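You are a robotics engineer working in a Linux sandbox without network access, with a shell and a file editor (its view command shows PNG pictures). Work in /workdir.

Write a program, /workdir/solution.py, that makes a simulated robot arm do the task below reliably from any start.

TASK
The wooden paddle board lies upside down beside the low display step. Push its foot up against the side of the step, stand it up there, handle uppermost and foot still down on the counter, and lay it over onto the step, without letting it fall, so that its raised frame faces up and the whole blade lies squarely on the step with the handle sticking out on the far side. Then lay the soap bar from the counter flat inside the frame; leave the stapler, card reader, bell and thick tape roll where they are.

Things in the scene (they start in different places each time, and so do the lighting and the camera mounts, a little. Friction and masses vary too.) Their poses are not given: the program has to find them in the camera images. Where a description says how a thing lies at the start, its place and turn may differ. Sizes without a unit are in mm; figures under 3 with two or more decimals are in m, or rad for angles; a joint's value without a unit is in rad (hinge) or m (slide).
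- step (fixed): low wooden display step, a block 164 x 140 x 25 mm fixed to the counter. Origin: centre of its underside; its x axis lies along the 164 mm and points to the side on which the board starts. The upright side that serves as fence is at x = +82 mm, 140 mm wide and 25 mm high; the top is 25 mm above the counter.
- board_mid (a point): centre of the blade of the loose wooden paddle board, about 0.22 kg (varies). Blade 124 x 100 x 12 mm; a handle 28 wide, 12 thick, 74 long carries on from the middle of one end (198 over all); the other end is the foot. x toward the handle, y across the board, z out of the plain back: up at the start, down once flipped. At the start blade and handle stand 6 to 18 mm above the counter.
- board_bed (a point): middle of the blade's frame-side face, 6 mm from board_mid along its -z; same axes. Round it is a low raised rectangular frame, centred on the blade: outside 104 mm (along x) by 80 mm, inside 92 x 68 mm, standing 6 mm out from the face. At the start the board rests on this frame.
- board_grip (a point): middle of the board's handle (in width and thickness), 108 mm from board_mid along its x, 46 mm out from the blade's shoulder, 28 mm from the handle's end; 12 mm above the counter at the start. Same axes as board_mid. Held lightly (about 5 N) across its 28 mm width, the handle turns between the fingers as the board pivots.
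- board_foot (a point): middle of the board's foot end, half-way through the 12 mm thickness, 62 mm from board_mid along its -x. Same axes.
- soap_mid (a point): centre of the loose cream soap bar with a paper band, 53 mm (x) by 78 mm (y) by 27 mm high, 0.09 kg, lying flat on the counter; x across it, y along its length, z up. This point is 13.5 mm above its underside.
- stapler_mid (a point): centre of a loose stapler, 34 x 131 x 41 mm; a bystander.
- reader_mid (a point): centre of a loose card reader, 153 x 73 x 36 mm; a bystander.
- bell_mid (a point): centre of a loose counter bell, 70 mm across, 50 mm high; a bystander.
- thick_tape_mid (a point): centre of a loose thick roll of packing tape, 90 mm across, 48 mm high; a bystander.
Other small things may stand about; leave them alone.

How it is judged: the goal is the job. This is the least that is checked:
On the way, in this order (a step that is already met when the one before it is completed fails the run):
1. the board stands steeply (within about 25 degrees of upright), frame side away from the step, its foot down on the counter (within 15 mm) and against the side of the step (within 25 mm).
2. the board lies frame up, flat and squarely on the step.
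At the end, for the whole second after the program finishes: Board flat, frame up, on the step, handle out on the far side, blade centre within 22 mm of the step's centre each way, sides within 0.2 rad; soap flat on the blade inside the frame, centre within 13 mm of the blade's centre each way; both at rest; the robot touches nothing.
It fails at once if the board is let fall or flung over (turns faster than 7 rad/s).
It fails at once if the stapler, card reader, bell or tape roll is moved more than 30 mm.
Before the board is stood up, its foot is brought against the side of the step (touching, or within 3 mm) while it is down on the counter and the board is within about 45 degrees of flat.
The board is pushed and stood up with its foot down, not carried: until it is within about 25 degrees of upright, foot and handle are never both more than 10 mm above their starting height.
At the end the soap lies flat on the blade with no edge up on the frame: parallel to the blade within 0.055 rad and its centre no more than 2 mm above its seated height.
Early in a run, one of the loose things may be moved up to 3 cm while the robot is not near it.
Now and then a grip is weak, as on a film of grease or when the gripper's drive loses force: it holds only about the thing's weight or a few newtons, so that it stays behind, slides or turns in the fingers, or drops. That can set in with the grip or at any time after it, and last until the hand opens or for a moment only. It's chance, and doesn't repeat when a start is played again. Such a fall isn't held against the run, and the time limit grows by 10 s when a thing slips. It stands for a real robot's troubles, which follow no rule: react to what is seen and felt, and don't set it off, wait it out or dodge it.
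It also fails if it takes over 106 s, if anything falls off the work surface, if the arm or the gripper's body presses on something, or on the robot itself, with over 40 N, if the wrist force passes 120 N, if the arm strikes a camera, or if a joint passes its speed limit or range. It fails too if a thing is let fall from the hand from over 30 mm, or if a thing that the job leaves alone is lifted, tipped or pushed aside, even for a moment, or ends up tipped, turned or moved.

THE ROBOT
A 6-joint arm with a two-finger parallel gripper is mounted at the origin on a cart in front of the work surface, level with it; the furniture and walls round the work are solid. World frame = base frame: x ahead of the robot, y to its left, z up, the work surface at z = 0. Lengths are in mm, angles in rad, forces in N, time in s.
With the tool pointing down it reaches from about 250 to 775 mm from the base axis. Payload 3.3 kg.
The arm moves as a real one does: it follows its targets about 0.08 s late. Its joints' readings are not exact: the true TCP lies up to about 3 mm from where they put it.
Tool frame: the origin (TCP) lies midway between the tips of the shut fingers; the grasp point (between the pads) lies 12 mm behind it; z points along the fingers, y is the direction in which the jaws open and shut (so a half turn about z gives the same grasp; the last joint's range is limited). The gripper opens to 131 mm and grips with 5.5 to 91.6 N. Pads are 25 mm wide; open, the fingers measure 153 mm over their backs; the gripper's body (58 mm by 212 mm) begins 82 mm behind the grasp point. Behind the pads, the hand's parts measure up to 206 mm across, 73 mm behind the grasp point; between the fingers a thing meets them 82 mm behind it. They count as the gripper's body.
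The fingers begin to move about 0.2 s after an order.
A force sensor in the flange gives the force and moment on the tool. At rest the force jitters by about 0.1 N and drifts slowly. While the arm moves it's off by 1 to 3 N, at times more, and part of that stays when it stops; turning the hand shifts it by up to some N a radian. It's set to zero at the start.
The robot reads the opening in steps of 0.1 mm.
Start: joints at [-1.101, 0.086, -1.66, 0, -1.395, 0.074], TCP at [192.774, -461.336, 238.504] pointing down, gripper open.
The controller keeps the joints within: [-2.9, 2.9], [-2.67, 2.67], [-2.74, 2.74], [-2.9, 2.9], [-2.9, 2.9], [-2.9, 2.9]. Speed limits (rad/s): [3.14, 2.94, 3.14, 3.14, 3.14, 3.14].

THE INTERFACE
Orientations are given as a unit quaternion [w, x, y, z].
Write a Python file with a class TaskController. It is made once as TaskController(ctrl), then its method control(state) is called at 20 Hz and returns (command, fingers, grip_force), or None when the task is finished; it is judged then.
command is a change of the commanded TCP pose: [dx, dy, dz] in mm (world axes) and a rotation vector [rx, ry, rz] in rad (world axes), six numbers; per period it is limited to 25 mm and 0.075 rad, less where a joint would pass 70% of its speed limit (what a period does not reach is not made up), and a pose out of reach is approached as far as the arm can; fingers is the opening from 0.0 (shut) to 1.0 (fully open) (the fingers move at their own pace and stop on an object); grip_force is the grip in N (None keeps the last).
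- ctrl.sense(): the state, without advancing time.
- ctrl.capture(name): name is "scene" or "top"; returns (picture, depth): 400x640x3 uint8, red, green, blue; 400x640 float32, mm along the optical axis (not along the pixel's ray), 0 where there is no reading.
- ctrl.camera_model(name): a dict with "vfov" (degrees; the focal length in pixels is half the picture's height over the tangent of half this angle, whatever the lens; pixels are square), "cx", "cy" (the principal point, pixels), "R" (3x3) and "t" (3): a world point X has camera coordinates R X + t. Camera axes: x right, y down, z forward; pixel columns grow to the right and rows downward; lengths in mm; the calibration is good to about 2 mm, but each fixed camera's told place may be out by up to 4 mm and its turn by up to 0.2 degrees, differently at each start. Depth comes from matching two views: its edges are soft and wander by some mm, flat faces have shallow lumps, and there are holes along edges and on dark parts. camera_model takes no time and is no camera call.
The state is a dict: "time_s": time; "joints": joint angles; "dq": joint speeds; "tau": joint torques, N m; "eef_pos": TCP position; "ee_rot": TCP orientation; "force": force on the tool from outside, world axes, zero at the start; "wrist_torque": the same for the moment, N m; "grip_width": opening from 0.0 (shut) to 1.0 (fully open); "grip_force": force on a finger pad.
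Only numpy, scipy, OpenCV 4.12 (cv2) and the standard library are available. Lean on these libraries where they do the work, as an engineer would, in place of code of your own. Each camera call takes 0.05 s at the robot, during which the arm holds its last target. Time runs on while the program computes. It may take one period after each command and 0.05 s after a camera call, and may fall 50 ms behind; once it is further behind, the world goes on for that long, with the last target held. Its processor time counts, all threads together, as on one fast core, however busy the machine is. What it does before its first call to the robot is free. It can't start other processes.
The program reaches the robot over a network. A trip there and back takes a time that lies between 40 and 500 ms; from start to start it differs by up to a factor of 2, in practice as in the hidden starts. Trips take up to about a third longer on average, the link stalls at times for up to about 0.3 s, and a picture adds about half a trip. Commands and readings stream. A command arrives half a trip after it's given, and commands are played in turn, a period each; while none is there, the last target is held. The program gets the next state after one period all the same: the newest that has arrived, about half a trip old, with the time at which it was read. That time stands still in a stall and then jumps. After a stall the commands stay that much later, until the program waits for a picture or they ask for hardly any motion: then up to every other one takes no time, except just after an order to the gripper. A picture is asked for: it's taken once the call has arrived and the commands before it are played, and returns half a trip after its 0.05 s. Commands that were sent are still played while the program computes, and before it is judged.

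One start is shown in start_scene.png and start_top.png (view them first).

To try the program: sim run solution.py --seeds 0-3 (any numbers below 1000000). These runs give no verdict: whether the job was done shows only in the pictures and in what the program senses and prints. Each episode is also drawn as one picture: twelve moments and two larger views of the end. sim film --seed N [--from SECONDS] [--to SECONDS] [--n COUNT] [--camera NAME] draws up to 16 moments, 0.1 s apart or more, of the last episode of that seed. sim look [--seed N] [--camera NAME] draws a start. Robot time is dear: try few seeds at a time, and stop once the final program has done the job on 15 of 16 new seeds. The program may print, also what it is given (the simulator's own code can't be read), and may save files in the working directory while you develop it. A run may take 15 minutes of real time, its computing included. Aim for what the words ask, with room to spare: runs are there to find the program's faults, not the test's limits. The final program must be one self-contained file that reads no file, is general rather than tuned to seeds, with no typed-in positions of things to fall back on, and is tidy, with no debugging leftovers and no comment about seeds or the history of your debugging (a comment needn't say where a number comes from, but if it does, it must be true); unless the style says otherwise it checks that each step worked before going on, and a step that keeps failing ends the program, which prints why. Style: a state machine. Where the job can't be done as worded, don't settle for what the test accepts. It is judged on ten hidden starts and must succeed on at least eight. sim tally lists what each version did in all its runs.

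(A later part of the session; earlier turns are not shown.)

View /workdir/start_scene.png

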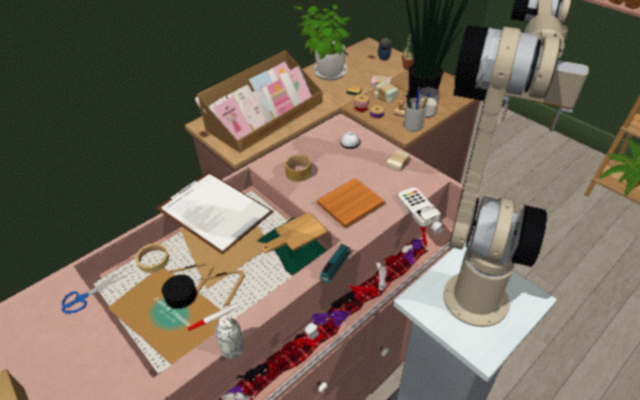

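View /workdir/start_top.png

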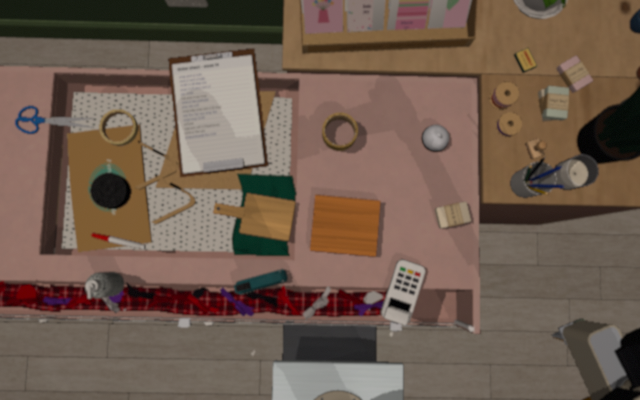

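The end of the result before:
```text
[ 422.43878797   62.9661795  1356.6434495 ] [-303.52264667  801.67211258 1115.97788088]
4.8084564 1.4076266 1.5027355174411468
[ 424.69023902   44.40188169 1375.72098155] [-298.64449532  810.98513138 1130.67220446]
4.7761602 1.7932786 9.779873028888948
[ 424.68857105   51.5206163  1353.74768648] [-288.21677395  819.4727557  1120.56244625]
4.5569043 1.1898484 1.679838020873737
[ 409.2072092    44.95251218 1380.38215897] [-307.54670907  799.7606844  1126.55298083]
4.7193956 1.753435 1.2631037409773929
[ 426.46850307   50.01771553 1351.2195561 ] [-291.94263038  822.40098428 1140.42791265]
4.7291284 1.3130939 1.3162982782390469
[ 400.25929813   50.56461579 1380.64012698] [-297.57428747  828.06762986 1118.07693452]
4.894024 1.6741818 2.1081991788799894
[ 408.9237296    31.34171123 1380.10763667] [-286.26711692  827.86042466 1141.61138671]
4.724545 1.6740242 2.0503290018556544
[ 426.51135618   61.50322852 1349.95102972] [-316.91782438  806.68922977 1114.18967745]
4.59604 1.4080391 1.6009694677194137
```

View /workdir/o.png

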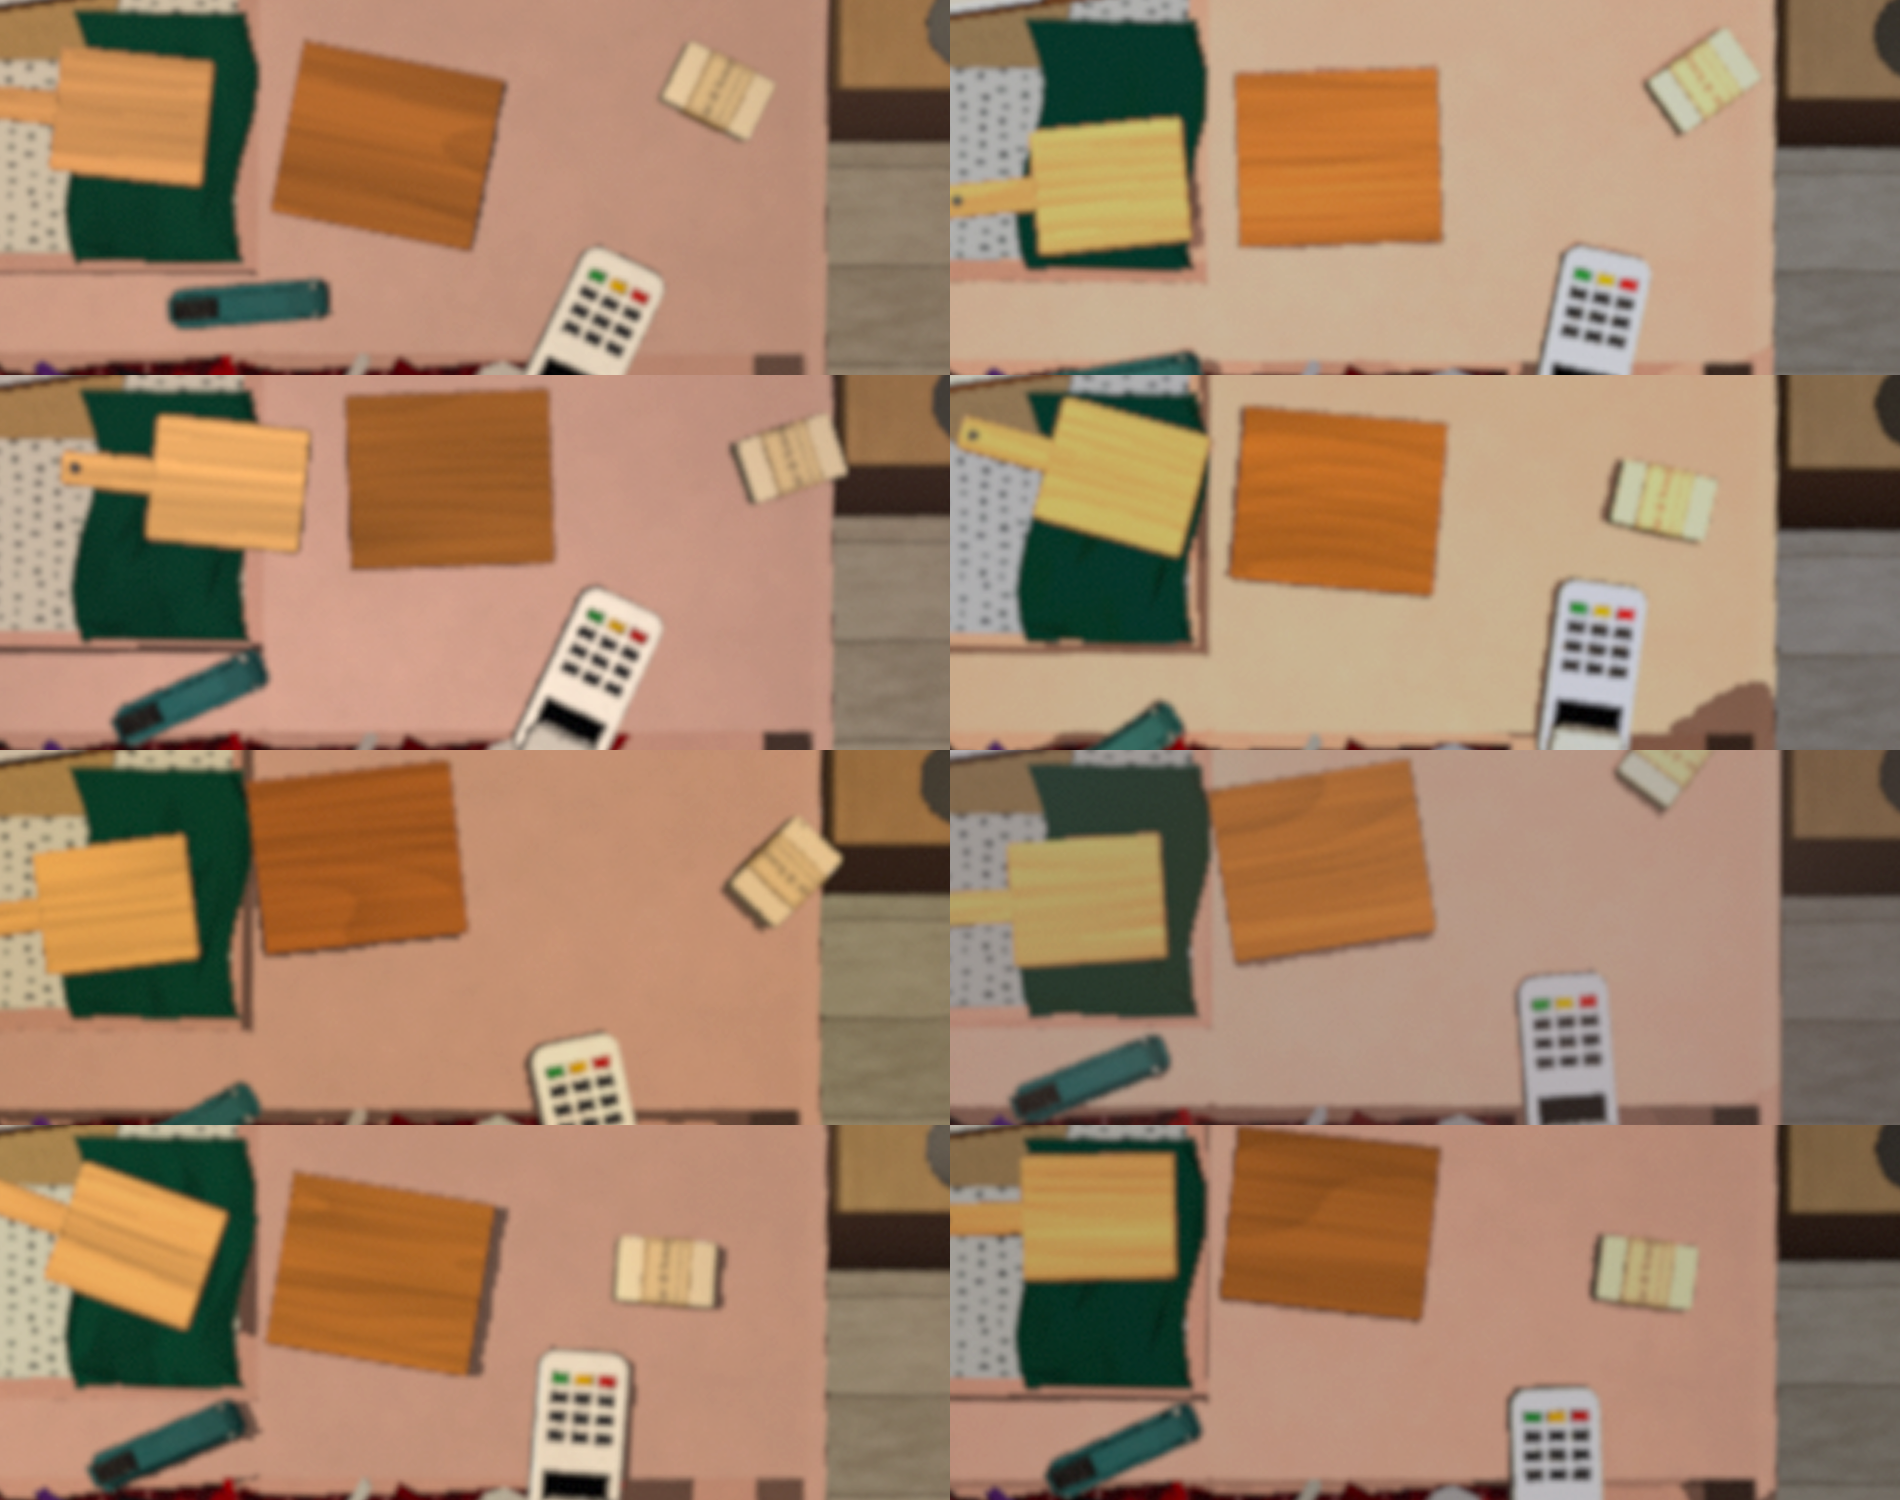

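```bash
cd /workdir; cat > p1.py <<'E'
"""Flip the paddle board onto the display step, then lay the soap in its frame.

Lengths are in mm, angles in rad, forces in N, times in s.
"""
from dataclasses import dataclass, replace
from enum import Enum, auto

import cv2
import numpy as np
from scipy import ndimage, optimize
from scipy.spatial.transform import Rotation

# ---- The things, as the task describes them
STEP_LENGTH, STEP_WIDTH, STEP_HEIGHT = 164.0, 140.0, 25.0
BLADE_LENGTH, BLADE_WIDTH, BLADE_THICKNESS = 124.0, 100.0, 12.0
HANDLE_LENGTH, HANDLE_WIDTH = 74.0, 28.0
FRAME_HEIGHT, FRAME_INSET = 6.0, 10.0
SOAP_LENGTH, SOAP_WIDTH, SOAP_HEIGHT = 78.0, 53.0, 27.0
FENCE = STEP_LENGTH / 2
FOOT = BLADE_LENGTH / 2
BED_HEIGHT = STEP_HEIGHT + BLADE_THICKNESS

# ---- The robot
PERIOD = 0.05
FULL_OPENING = 131.0
PAD_WIDTH, FINGER_THICKNESS = 25.0, 11.0
REACH = (250.0, 775.0)

CELL = 2.5  # grid size of the height maps


def wrap(angle, period=2 * np.pi):
    return (angle + period / 2) % period - period / 2


def heading(angle):
    return np.array([np.cos(angle), np.sin(angle)])


def rectangle(length, width):
    return np.array([[1, 1], [-1, 1], [-1, -1], [1, -1]]) * [length / 2, width / 2]


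@dataclass(frozen=True)
class Pose:
    """Place and turn in plan view."""
    xy: np.ndarray
    yaw: float

    def to_world(self, local):
        return self.xy + np.asarray(local) @ self._axes()

    def to_local(self, world):
        return (np.asarray(world) - self.xy) @ self._axes().T

    def turned(self, angle):
        return Pose(self.xy, self.yaw + angle)

    def _axes(self):
        return np.array([heading(self.yaw), heading(self.yaw + np.pi / 2)])


@dataclass(frozen=True)
class Shape:
    """A prism lying flat: counter-clockwise outline and the heights of its two faces."""
    outline: np.ndarray
    bottom: float
    top: float
    symmetry: float


_half = np.array([[-FOOT, -BLADE_WIDTH / 2], [FOOT, -BLADE_WIDTH / 2], [FOOT, -HANDLE_WIDTH / 2],
                  [FOOT + HANDLE_LENGTH, -HANDLE_WIDTH / 2]])
PADDLE = np.vstack([_half, _half[::-1] * [1, -1]])
STEP = Shape(rectangle(STEP_LENGTH, STEP_WIDTH), 0.0, STEP_HEIGHT, np.pi)
BOARD_ON_COUNTER = Shape(PADDLE, FRAME_HEIGHT, FRAME_HEIGHT + BLADE_THICKNESS, 2 * np.pi)
BOARD_ON_STEP = Shape(PADDLE, STEP_HEIGHT, BED_HEIGHT, 2 * np.pi)
SOAP_ON_COUNTER = Shape(rectangle(SOAP_LENGTH, SOAP_WIDTH), 0.0, SOAP_HEIGHT, np.pi)


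class View:
    """One colour and depth picture, with the means to find prisms in it."""

    def __init__(self, ctrl, name):
        picture, depth = ctrl.capture(name)
        model = ctrl.camera_model(name)
        self.R, self.t = np.asarray(model["R"]), np.asarray(model["t"])
        self.centre = np.array([model["cx"], model["cy"]])
        self.focal = depth.shape[0] / 2 / np.tan(np.radians(model["vfov"]) / 2)
        self.eye = -self.R.T @ self.t
        self.colour = cv2.GaussianBlur(picture.astype(np.float32), (0, 0), 0.6)

        depth = cv2.medianBlur(depth, 3)
        rows, cols = np.indices(depth.shape)
        rays = np.dstack([(np.dstack([cols, rows]) - self.centre) / self.focal, np.ones(depth.shape)])
        points = (rays * depth[..., None] - self.t) @ self.R
        # The counter is the commonest level near z = 0; it shows the depth's bias.
        near = (depth > 0) & (np.abs(points[..., 2]) < 15) & self.in_reach(points[..., :2])
        level = np.median(points[near, 2])
        level = np.median(points[near & (np.abs(points[..., 2] - level) < 5), 2])
        self.points = self.eye + (points - self.eye) * self.eye[2] / (self.eye[2] - level)
        self.points[depth == 0] = np.nan
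        self.height = self.points[..., 2].astype(np.float32)

    @staticmethod
    def in_reach(xy):
        radius = np.linalg.norm(xy, axis=-1)
        return (radius > REACH[0]) & (radius < REACH[1])

    def pixels(self, xy, z):
        camera = xy @ self.R[:, :2].T + np.multiply.outer(z, self.R[:, 2]) + self.t
        return (camera[..., :2] / camera[..., 2:] * self.focal + self.centre).astype(np.float32)

    def sample(self, image, xy, z, interpolation=cv2.INTER_NEAREST):
        """The image's values where the points (xy, z) appear; xy is a 2-D array of points."""
        return cv2.remap(image, self.pixels(xy, z), None, interpolation, borderValue=np.nan)

    def find(self, shape, centre, radius):
        """The best match of the shape in the height map round a point: (pose, score up to 1)."""
        half = int((np.linalg.norm(shape.outline, axis=1).max() + 20) / CELL)
        span = np.arange(-int(radius / CELL) - half, int(radius / CELL) + half + 1) * CELL
        grid = centre + np.dstack(np.meshgrid(span, span))
        rise = self.sample(self.height, grid, shape.top) - shape.top
        level = np.nan_to_num(np.clip((10 - np.abs(rise)) / 5, 0, 1), nan=0.5)
        clear = np.nan_to_num(np.clip((np.abs(rise) - 4) / 5, 0, 1), nan=0.5)
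        allowed = self.in_reach(grid[half:-half, half:-half])
        best = (None, -np.inf)
        for yaw in np.arange(0, shape.symmetry, np.radians(5)):
            mask = np.zeros((2 * half + 1,) * 2, np.uint8)
            corners = Pose(np.zeros(2), yaw).to_world(shape.outline) / CELL + half
            cv2.fillPoly(mask, [np.round(corners * 16).astype(np.int32)], 1, shift=4)
            face = ndimage.binary_erosion(mask).astype(np.float32)
            rim = (ndimage.binary_dilation(mask, iterations=4) & (mask == 0)).astype(np.float32)
            score = (cv2.matchTemplate(level, face / face.sum(), cv2.TM_CCORR)
                     * cv2.matchTemplate(clear, rim / rim.sum(), cv2.TM_CCORR) * allowed)
            _, peak, _, (col, row) = cv2.minMaxLoc(score)
            if peak > best[1]:
                best = (Pose(grid[row + half, col + half], yaw), peak)
        return best

    def refine(self, shape, guess):
        """Fit the shape's visible edges to the colour edges near a rough pose."""
        spots, normals, heights = [], [], []
        eye = guess.to_local(self.eye[:2])
        for a, b in zip(shape.outline, np.roll(shape.outline, -1, axis=0)):
            length = np.linalg.norm(b - a)
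            normal = np.array([b[1] - a[1], a[0] - b[0]]) / length
            along = a + np.outer(np.arange(4, length - 3, 3) / length, b - a)
            side_width = (eye - a) @ normal / self.eye[2] * (shape.top - shape.bottom)
            for z in (shape.top, shape.bottom) if side_width > 3 else (shape.top,):
                spots.append(along)
                normals.append(np.tile(normal, (len(along), 1)))
                heights.append(np.full(len(along), z))
        spots, normals, heights = np.vstack(spots), np.vstack(normals), np.hstack(heights)
        pairs = np.stack([spots - 1.5 * normals, spots + 1.5 * normals])
        lever = np.linalg.norm(spots, axis=1).mean()

        def shifted(shift):
            return Pose(guess.xy + shift[:2], guess.yaw + shift[2] / lever)

        def cost(shift):
            inner, outer = self.sample(self.colour, shifted(shift).to_world(pairs), heights, cv2.INTER_CUBIC)
            return -np.sqrt(np.nan_to_num(np.linalg.norm(inner - outer, axis=1))).mean()

        start = optimize.brute(cost, [(-6, 6)] * 3, Ns=7, finish=None)
        simplex = start + np.vstack([np.zeros(3), np.eye(3)])
        fit = optimize.minimize(cost, start, method="Nelder-Mead",
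                                options={"initial_simplex": simplex, "xatol": 0.05, "fatol": 1e-3})
        return shifted(fit.x)
E
cat > t1.py <<'E'
from p1 import *
import pickle,glob,time
class C:
    def __init__(s,d,i=0): s.d=d; s.i=i
    def capture(s,n): return s.d[n][s.i]
    def camera_model(s,n): return s.d[n+'_m']
def draw(v,items,z=25,x0=330,x1=660,y0=-400,y1=380,s=.8):
    X,Y=np.meshgrid(np.arange(x1,x0,-s),np.arange(y1,y0,-s),indexing='ij')
    im=np.ascontiguousarray(np.nan_to_num(v.sample(v.colour,np.dstack([X,Y]),z,cv2.INTER_CUBIC)*1.3).clip(0,255).astype('u1')[...,::-1])
    for sh,p in items:
        w=p.to_world(sh.outline); w=v.eye[:2]+(w-v.eye[:2])*(v.eye[2]-z)/(v.eye[2]-sh.top)
        cv2.polylines(im,[np.round(np.c_[(y1-w[:,1])/s,(x1-w[:,0])/s]*16).astype('i4')],True,(255,0,0),1,cv2.LINE_AA,4)
    return im
if __name__=="__main__":
  rows=[]
  np.set_printoptions(precision=1,suppress=True)
  for fn in sorted(glob.glob('data/cap_*')):
    d=pickle.load(open(fn,'rb')); t=time.process_time(); v=View(C(d),'top'); v2=View(C(d,1),'top'); sc=View(C(d),'scene'); it=[]
    for sh in (STEP,BOARD_ON_COUNTER,SOAP_ON_COUNTER):
        g,s=v.find(sh,np.array([500.,0]),450); p=v.refine(sh,g); p2=v2.refine(sh,g); q=sc.refine(sh,sc.refine(sh,p)); it.append((sh,p))
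        print('%.2f'%s,p.xy,'%.1f'%np.degrees(p.yaw),'| coarse',g.xy-p.xy,'%.1f'%np.degrees(g.yaw-p.yaw),'| rep',p2.xy-p.xy,'%.1f'%np.degrees(p2.yaw-p.yaw),'| scene',q.xy-p.xy,'%.1f'%np.degrees(q.yaw-p.yaw))
    print(time.process_time()-t); rows.append(draw(v,it))
  cv2.imwrite('o.png',np.hstack([np.vstack(rows[:4]),np.vstack(rows[4:])]))
E
python3 t1.py
```

View /workdir/o.png

```text
0.96 [503.3   9.1] 78.7 | coarse [1.7 3.4] 1.3 | rep [-0.1  0.1] -0.0 | scene [-10.2   1.7] 0.5
0.84 [528.1 215.5] 84.2 | coarse [-3.1 -0.5] -4.2 | rep [-0.  0.] -0.0 | scene [-11.    0.8] -0.3
0.84 [ 548.  -254.5] 63.8 | coarse [-0.5  2. ] 6.2 | rep [0. 0.] -0.0 | scene [-12.6   2.9] 0.2
1.8516920339999998
0.94 [536.5 -39.4] 91.9 | coarse [ 3.5 -0.6] -1.9 | rep [ 0.1 -0. ] 0.1 | scene [5.6 1.3] 0.1
0.84 [534.1 139.6] 84.5 | coarse [-1.6 -4.6] 0.5 | rep [ 0.1 -0. ] 0.1 | scene [3.5 1.1] -0.2
0.81 [ 551.9 -313.8] 109.2 | coarse [3.1 3.8] 0.8 | rep [0. 0.] 0.0 | scene [6.3 3. ] -1.9
1.444308333
0.94 [532.8  34.8] 96.3 | coarse [ 2.2 -2.3] -1.3 | rep [-0.  0.] 0.0 | scene [ 3.9 -0.8] -0.2
0.84 [496.5 228.2] 97.1 | coarse [-1.5  4.3] -2.1 | rep [ 0.1 -0.1] 0.0 | scene [2.9 0.7] -0.4
0.73 [ 522.3 -308. ] 135.1 | coarse [ 0.2 -4.5] -0.1 | rep [-0.  -0.1] 0.1 | scene [2.1 1. ] 1.9
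1.46125447
0.95 [500.8  16.3] 80.7 | coarse [ 1.7 -1.3] -0.7 | rep [ 0.  -0.1] -0.1 | scene [-6.5  6.7] -0.0
0.81 [524.7 212.8] 70.6 | coarse [ 0.3 -0.3] -0.6 | rep [-0.1  0.1] 0.1 | scene [-7.8  8.9] -0.3
0.90 [ 504.7 -211.8] 86.5 | coarse [ 0.3 -0.7] -1.5 | rep [0.1 0. ] -0.3 | scene [-9. 11.] -0.3
1.4473145660000002
0.96 [494.1   9.5] 91.7 | coarse [0.9 0.5] -1.7 | rep [ 0. -0.] 0.0 | scene [ 4.5 -1. ] 0.3
0.83 [472.  192.8] 95.5 | coarse [ 3.  -2.8] 4.5 | rep [0.  0.3] -0.1 | scene [3.8 1.2] 0.8
0.91 [ 554.8 -284.7] 124.4 | coarse [5.2 2.2] -4.4 | rep [ 0.1 -0. ] 0.2 | scene [ 5.3 -1.9] 3.0
1.4552075799999997
0.94 [519.2  10.7] 85.0 | coarse [ 3.3 -3.2] -0.0 | rep [-0.1  0. ] -0.0 | scene [7.  0.1] 0.1
0.79 [539.8 183.6] 74.6 | coarse [ 0.2 -6.1] 0.4 | rep [-0. -0.] -0.0 | scene [4.7 2.4] 0.3
0.91 [ 522.  -250.4] 77.3 | coarse [-2.   0.4] 2.7 | rep [-0.1 -0.1] -0.2 | scene [5.6 0.1] 0.2
1.5597150290000013
0.93 [529.7  22.2] 99.0 | coarse [ 2.8 -2.2] 1.0 | rep [0.2 0.2] 0.1 | scene [5.9 1.2] -0.5
0.85 [500.7 211.4] 94.0 | coarse [-3.2  1.1] 1.0 | rep [ 0.1 -0.1] -0.0 | scene [4.8 2.7] -0.2
0.91 [ 618.3 -257.9] 142.5 | coarse [4.2 0.4] -2.5 | rep [-0.  -0.1] -0.0 | scene [5.  3.4] 1.3
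1.4648134440000007
0.94 [541.2  16.6] 83.8 | coarse [1.3 0.9] 1.2 | rep [0. 0.] -0.0 | scene [-5.6  2.2] -0.1
0.82 [547.9 201.6] 91.5 | coarse [2.1 5.9] 3.5 | rep [-0.   0.2] 0.1 | scene [-6.   2.5] -0.3
0.84 [ 498.8 -236.7] 82.8 | coarse [3.7 4.2] -7.8 | rep [ 0.  -0.1] -0.3 | scene [-3.9  3.5] 0.7
1.440120234
```

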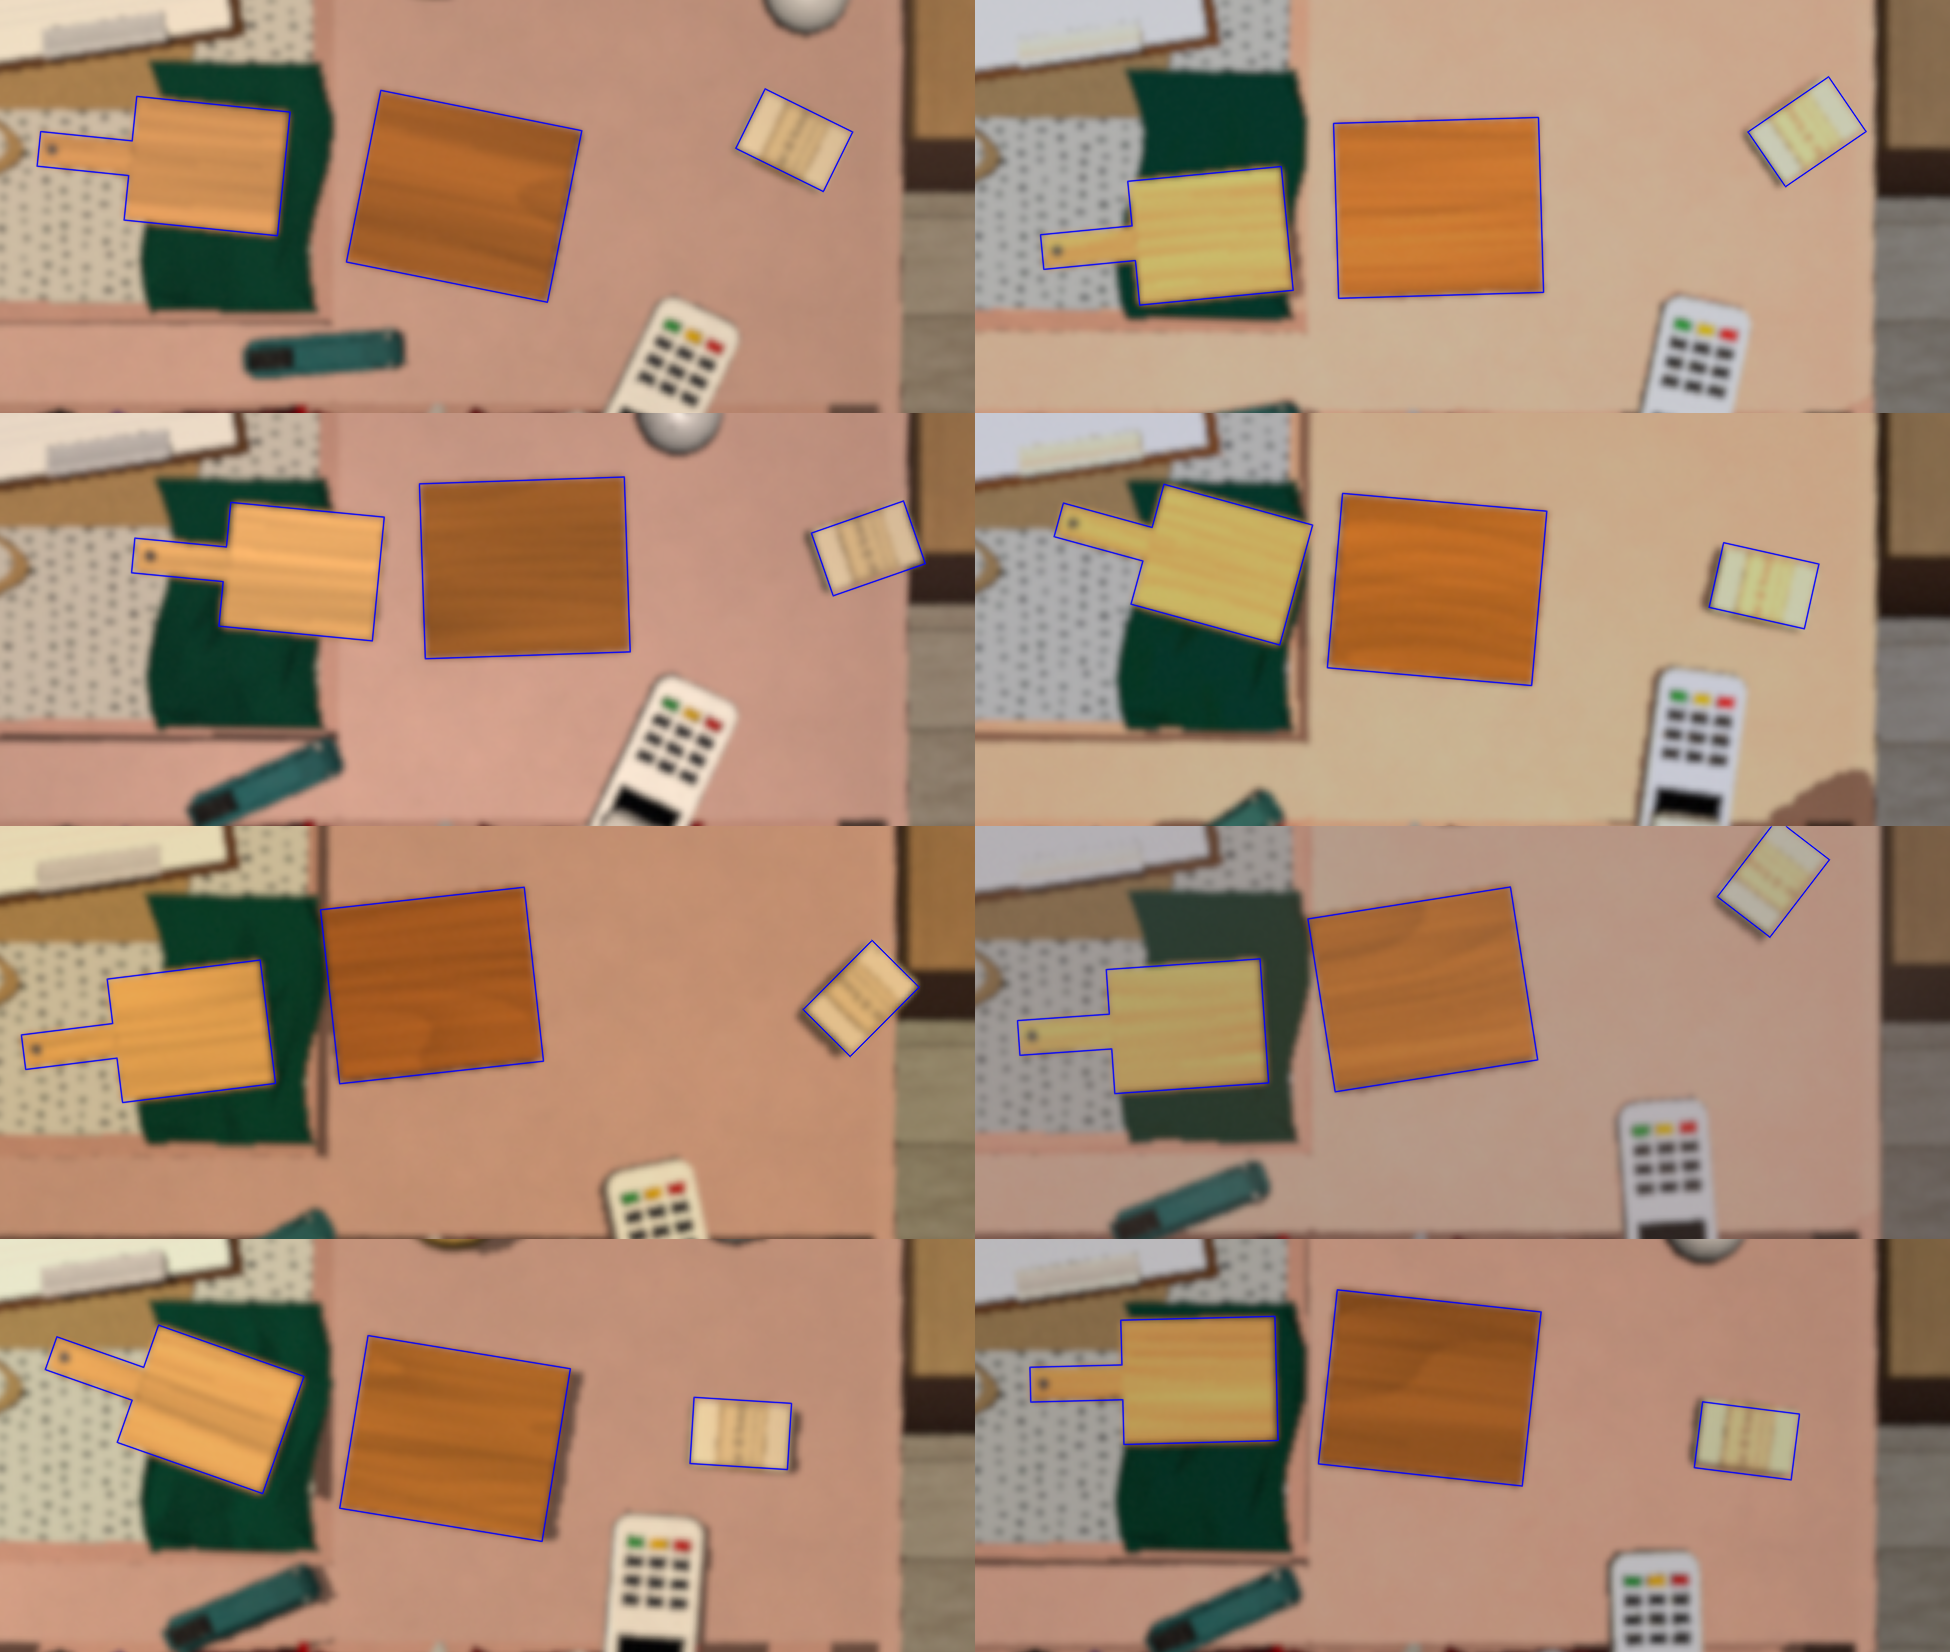

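```bash
cd /workdir; cat > e1_body.py <<'E'
import pickle
class Rec:
    def __init__(s,c): s.c=c; s.pics=[]
    def capture(s,n):
        r=s.c.capture(n); s.pics.append((n,r,s.c.camera_model(n),s.c.sense())); return r
    def camera_model(s,n): return s.c.camera_model(n)
    def sense(s): return s.c.sense()
def yaw_of(st):
    m=Rotation.from_quat(st['ee_rot'],scalar_first=True).as_matrix(); return np.arctan2(m[1,0],m[0,0])
class TaskController:
    def __init__(s,c):
        s.c=Rec(c); s.st=c.sense(); s.p=s.st['eef_pos'].copy(); s.yaw=yaw_of(s.st); s.open=131; s.f=20; s.g=s.run(); s.log=[]; s.tag=''
    def control(s,st):
        s.st=st; s.log.append((s.tag,s.p.copy(),st))
        try: d=next(s.g)
        except StopIteration:
            pickle.dump((s.log,s.c.pics,s.step),open('data/e1.pkl','wb')); return None
        return d,s.open/131,s.f
    def to(s,p,yaw=None):
        yaw=s.yaw if yaw is None else yaw
        d=np.r_[p-s.p,0,0,yaw-s.yaw]; s.p=np.array(p,float); s.yaw=yaw; return d
    def move(s,p,yaw=None,v=150):
        p=np.array(p,float); yaw=s.yaw if yaw is None else yaw; a,b=s.p.copy(),s.yaw
        n=int(max(np.linalg.norm(p-a)/v,abs(yaw-b)/.7,.3)/.05)+1
        for i in range(1,n+1):
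            k=.5-.5*np.cos(np.pi*i/n); yield s.to(a+(p-a)*k,b+(yaw-b)*k)
    def wait(s,t):
        for i in range(int(t/.05)): yield np.zeros(6)
    def pics(s):
        return View(s.c,'top'),View(s.c,'scene')
    def run(s):
        v,sc=s.pics(); c=np.array([500.,0])
        step=v.refine(STEP,v.find(STEP,c,450)[0]); b=v.refine(BOARD_ON_COUNTER,v.find(BOARD_ON_COUNTER,c,450)[0])
        if step.to_local(b.xy)[0]<0: step=step.turned(np.pi)
        off=(sc.refine(STEP,sc.refine(STEP,step)).xy-step.xy)*.35; print(off)
        step=Pose(step.xy+off,step.yaw); b=Pose(b.xy+off,b.yaw); s.step=step; print(step,b)
        g=b.to_world([110,0]); yaw=s.yaw+wrap(b.yaw-s.yaw,np.pi); s.open=60; s.tag='go'
        yield from s.move([*g,120],yaw,250); yield from s.move([*g,25]); yield from s.wait(.6); s.tag='touch'
        yield from s.move([*g,6],v=30); yield from s.wait(.6)
        f0=s.st['force'][2]
        while s.st['force'][2]-f0<3 and s.p[2]>-6: yield s.to(s.p-[0,0,.2])
        z0=s.st['eef_pos'][2]; print('floor',z0)
        yield from s.wait(.5)
        yield from s.move([*g,z0+2.5]); yield from s.wait(.3); s.tag='close'
        s.open=0; s.f=20; yield from s.wait(1.5); s.tag='align'
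        L=172
        yield from s.move([*step.to_world([82+L+8,0]),s.p[2]],yaw+wrap(step.yaw-b.yaw),40); yield from s.wait(.3); s.pics()
        s.tag='light'; s.f=5.5; yield from s.wait(1); s.tag='push'
        yield from s.move([*step.to_world([82+L-4,0]),s.p[2]],v=6); yield from s.wait(.7); s.pics(); L-=4
        zt=s.p[2]
        def P(u,z): return np.r_[step.to_world([82+u,0]),zt+z-12]
        for a0 in (0,30,60):
            s.tag='up%d'%a0
            for i in range(1,41):
                th=np.radians(a0+30*(.5-.5*np.cos(np.pi*i/40))); l=L-10*max(0,(th-.6)/(np.pi/2-.6))
                yield s.to(P(6*np.sin(th)+l*np.cos(th),max(6*np.cos(th),12*np.cos(th)-10*np.sin(th))+l*np.sin(th)))
            yield from s.wait(.5); s.pics()
        s.tag='press'; yield from s.move(s.p-[0,0,3],v=5); yield from s.wait(.6); l-=3
        for a0 in (90,130):
            s.tag='over%d'%a0
            for i in range(1,51):
                th=np.radians(a0+40*(.5-.5*np.cos(np.pi*i/50)))
                yield s.to(P(6*np.sin(th)+(l-25)*np.cos(th),25-6*np.cos(th)+(l-25)*np.sin(th)))
            yield from s.wait(.5); s.pics()
        s.tag='drag'; yield from s.move(np.r_[step.to_world([62-l,0]),s.p[2]],v=30); yield from s.wait(.5); s.pics()
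        s.tag='lower'
        while s.p[2]>zt+19-4: yield s.to(s.p-[0,0,.4])
        yield from s.wait(.6); s.pics(); s.tag='open'; s.open=60; yield from s.wait(1); s.pics()
        yield from s.move(s.p+[0,0,120]); yield from s.move([250,-400,200]); s.pics()
E
cat p1.py e1_body.py > e1.py; sim run e1.py --seeds 0; ls pics
cat > l1.py <<'E'
from e1 import *
log,pics,step=pickle.load(open('data/e1.pkl','rb'))
np.set_printoptions(precision=1,suppress=True,linewidth=200)
for i,(tag,p,st) in enumerate(log):
    if i%5==0: print(tag,'%.2f'%st['time_s'],np.r_[step.to_local(p[:2]),p[2]],np.r_[step.to_local(st['eef_pos'][:2]),st['eef_pos'][2]],'F',np.r_[Pose(np.zeros(2),step.yaw).to_local(st['force'][:2]),st['force'][2]],'w %.1f %.1f'%(st['grip_width']*131,st['grip_force']))
ims=[cv2.resize(r[0][(np.s_[100:320,170:470] if n=='top' else np.s_[70:290,180:480])][...,::-1],None,fx=1.6,fy=1.6,interpolation=2) for n,r,m,st in pics]
while len(ims)%4: ims.append(ims[0]*0)
cv2.imwrite('o.png',np.vstack([np.hstack(ims[i:i+4]) for i in range(0,len(ims),4)]))
E
python3 l1.py
```

View /workdir/o.png

```text
seed 0: ran (52.94 s, 1.77 s of it while the program computed)
  peaks (forces smoothed over 0.04 s; joint_speed as a share of its limit): {'wrist_N': 42.4, 'joint_speed': 0.4}
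  printed:
    [-3.55034952  0.61413058]
    Pose(xy=array([499.78337588,   9.7201436 ]), yaw=np.float64(1.3730479420161397)) Pose(xy=array([524.54886491, 216.11311838]), yaw=np.float64(1.4688238190060732))
    floor 0.09563804615516334
seed 0 drawn, picture: /workdir/pics/film_9_0.png
1 run
film_9_0.png
Traceback (most recent call last):
  File "/workdir/l1.py", line 2, in <module>
    log,pics,step=pickle.load(open('data/e1.pkl','rb'))
                  ~~~~~~~~~~~^^^^^^^^^^^^^^^^^^^^^^^^^^
ModuleNotFoundError: No module named 'program'
```

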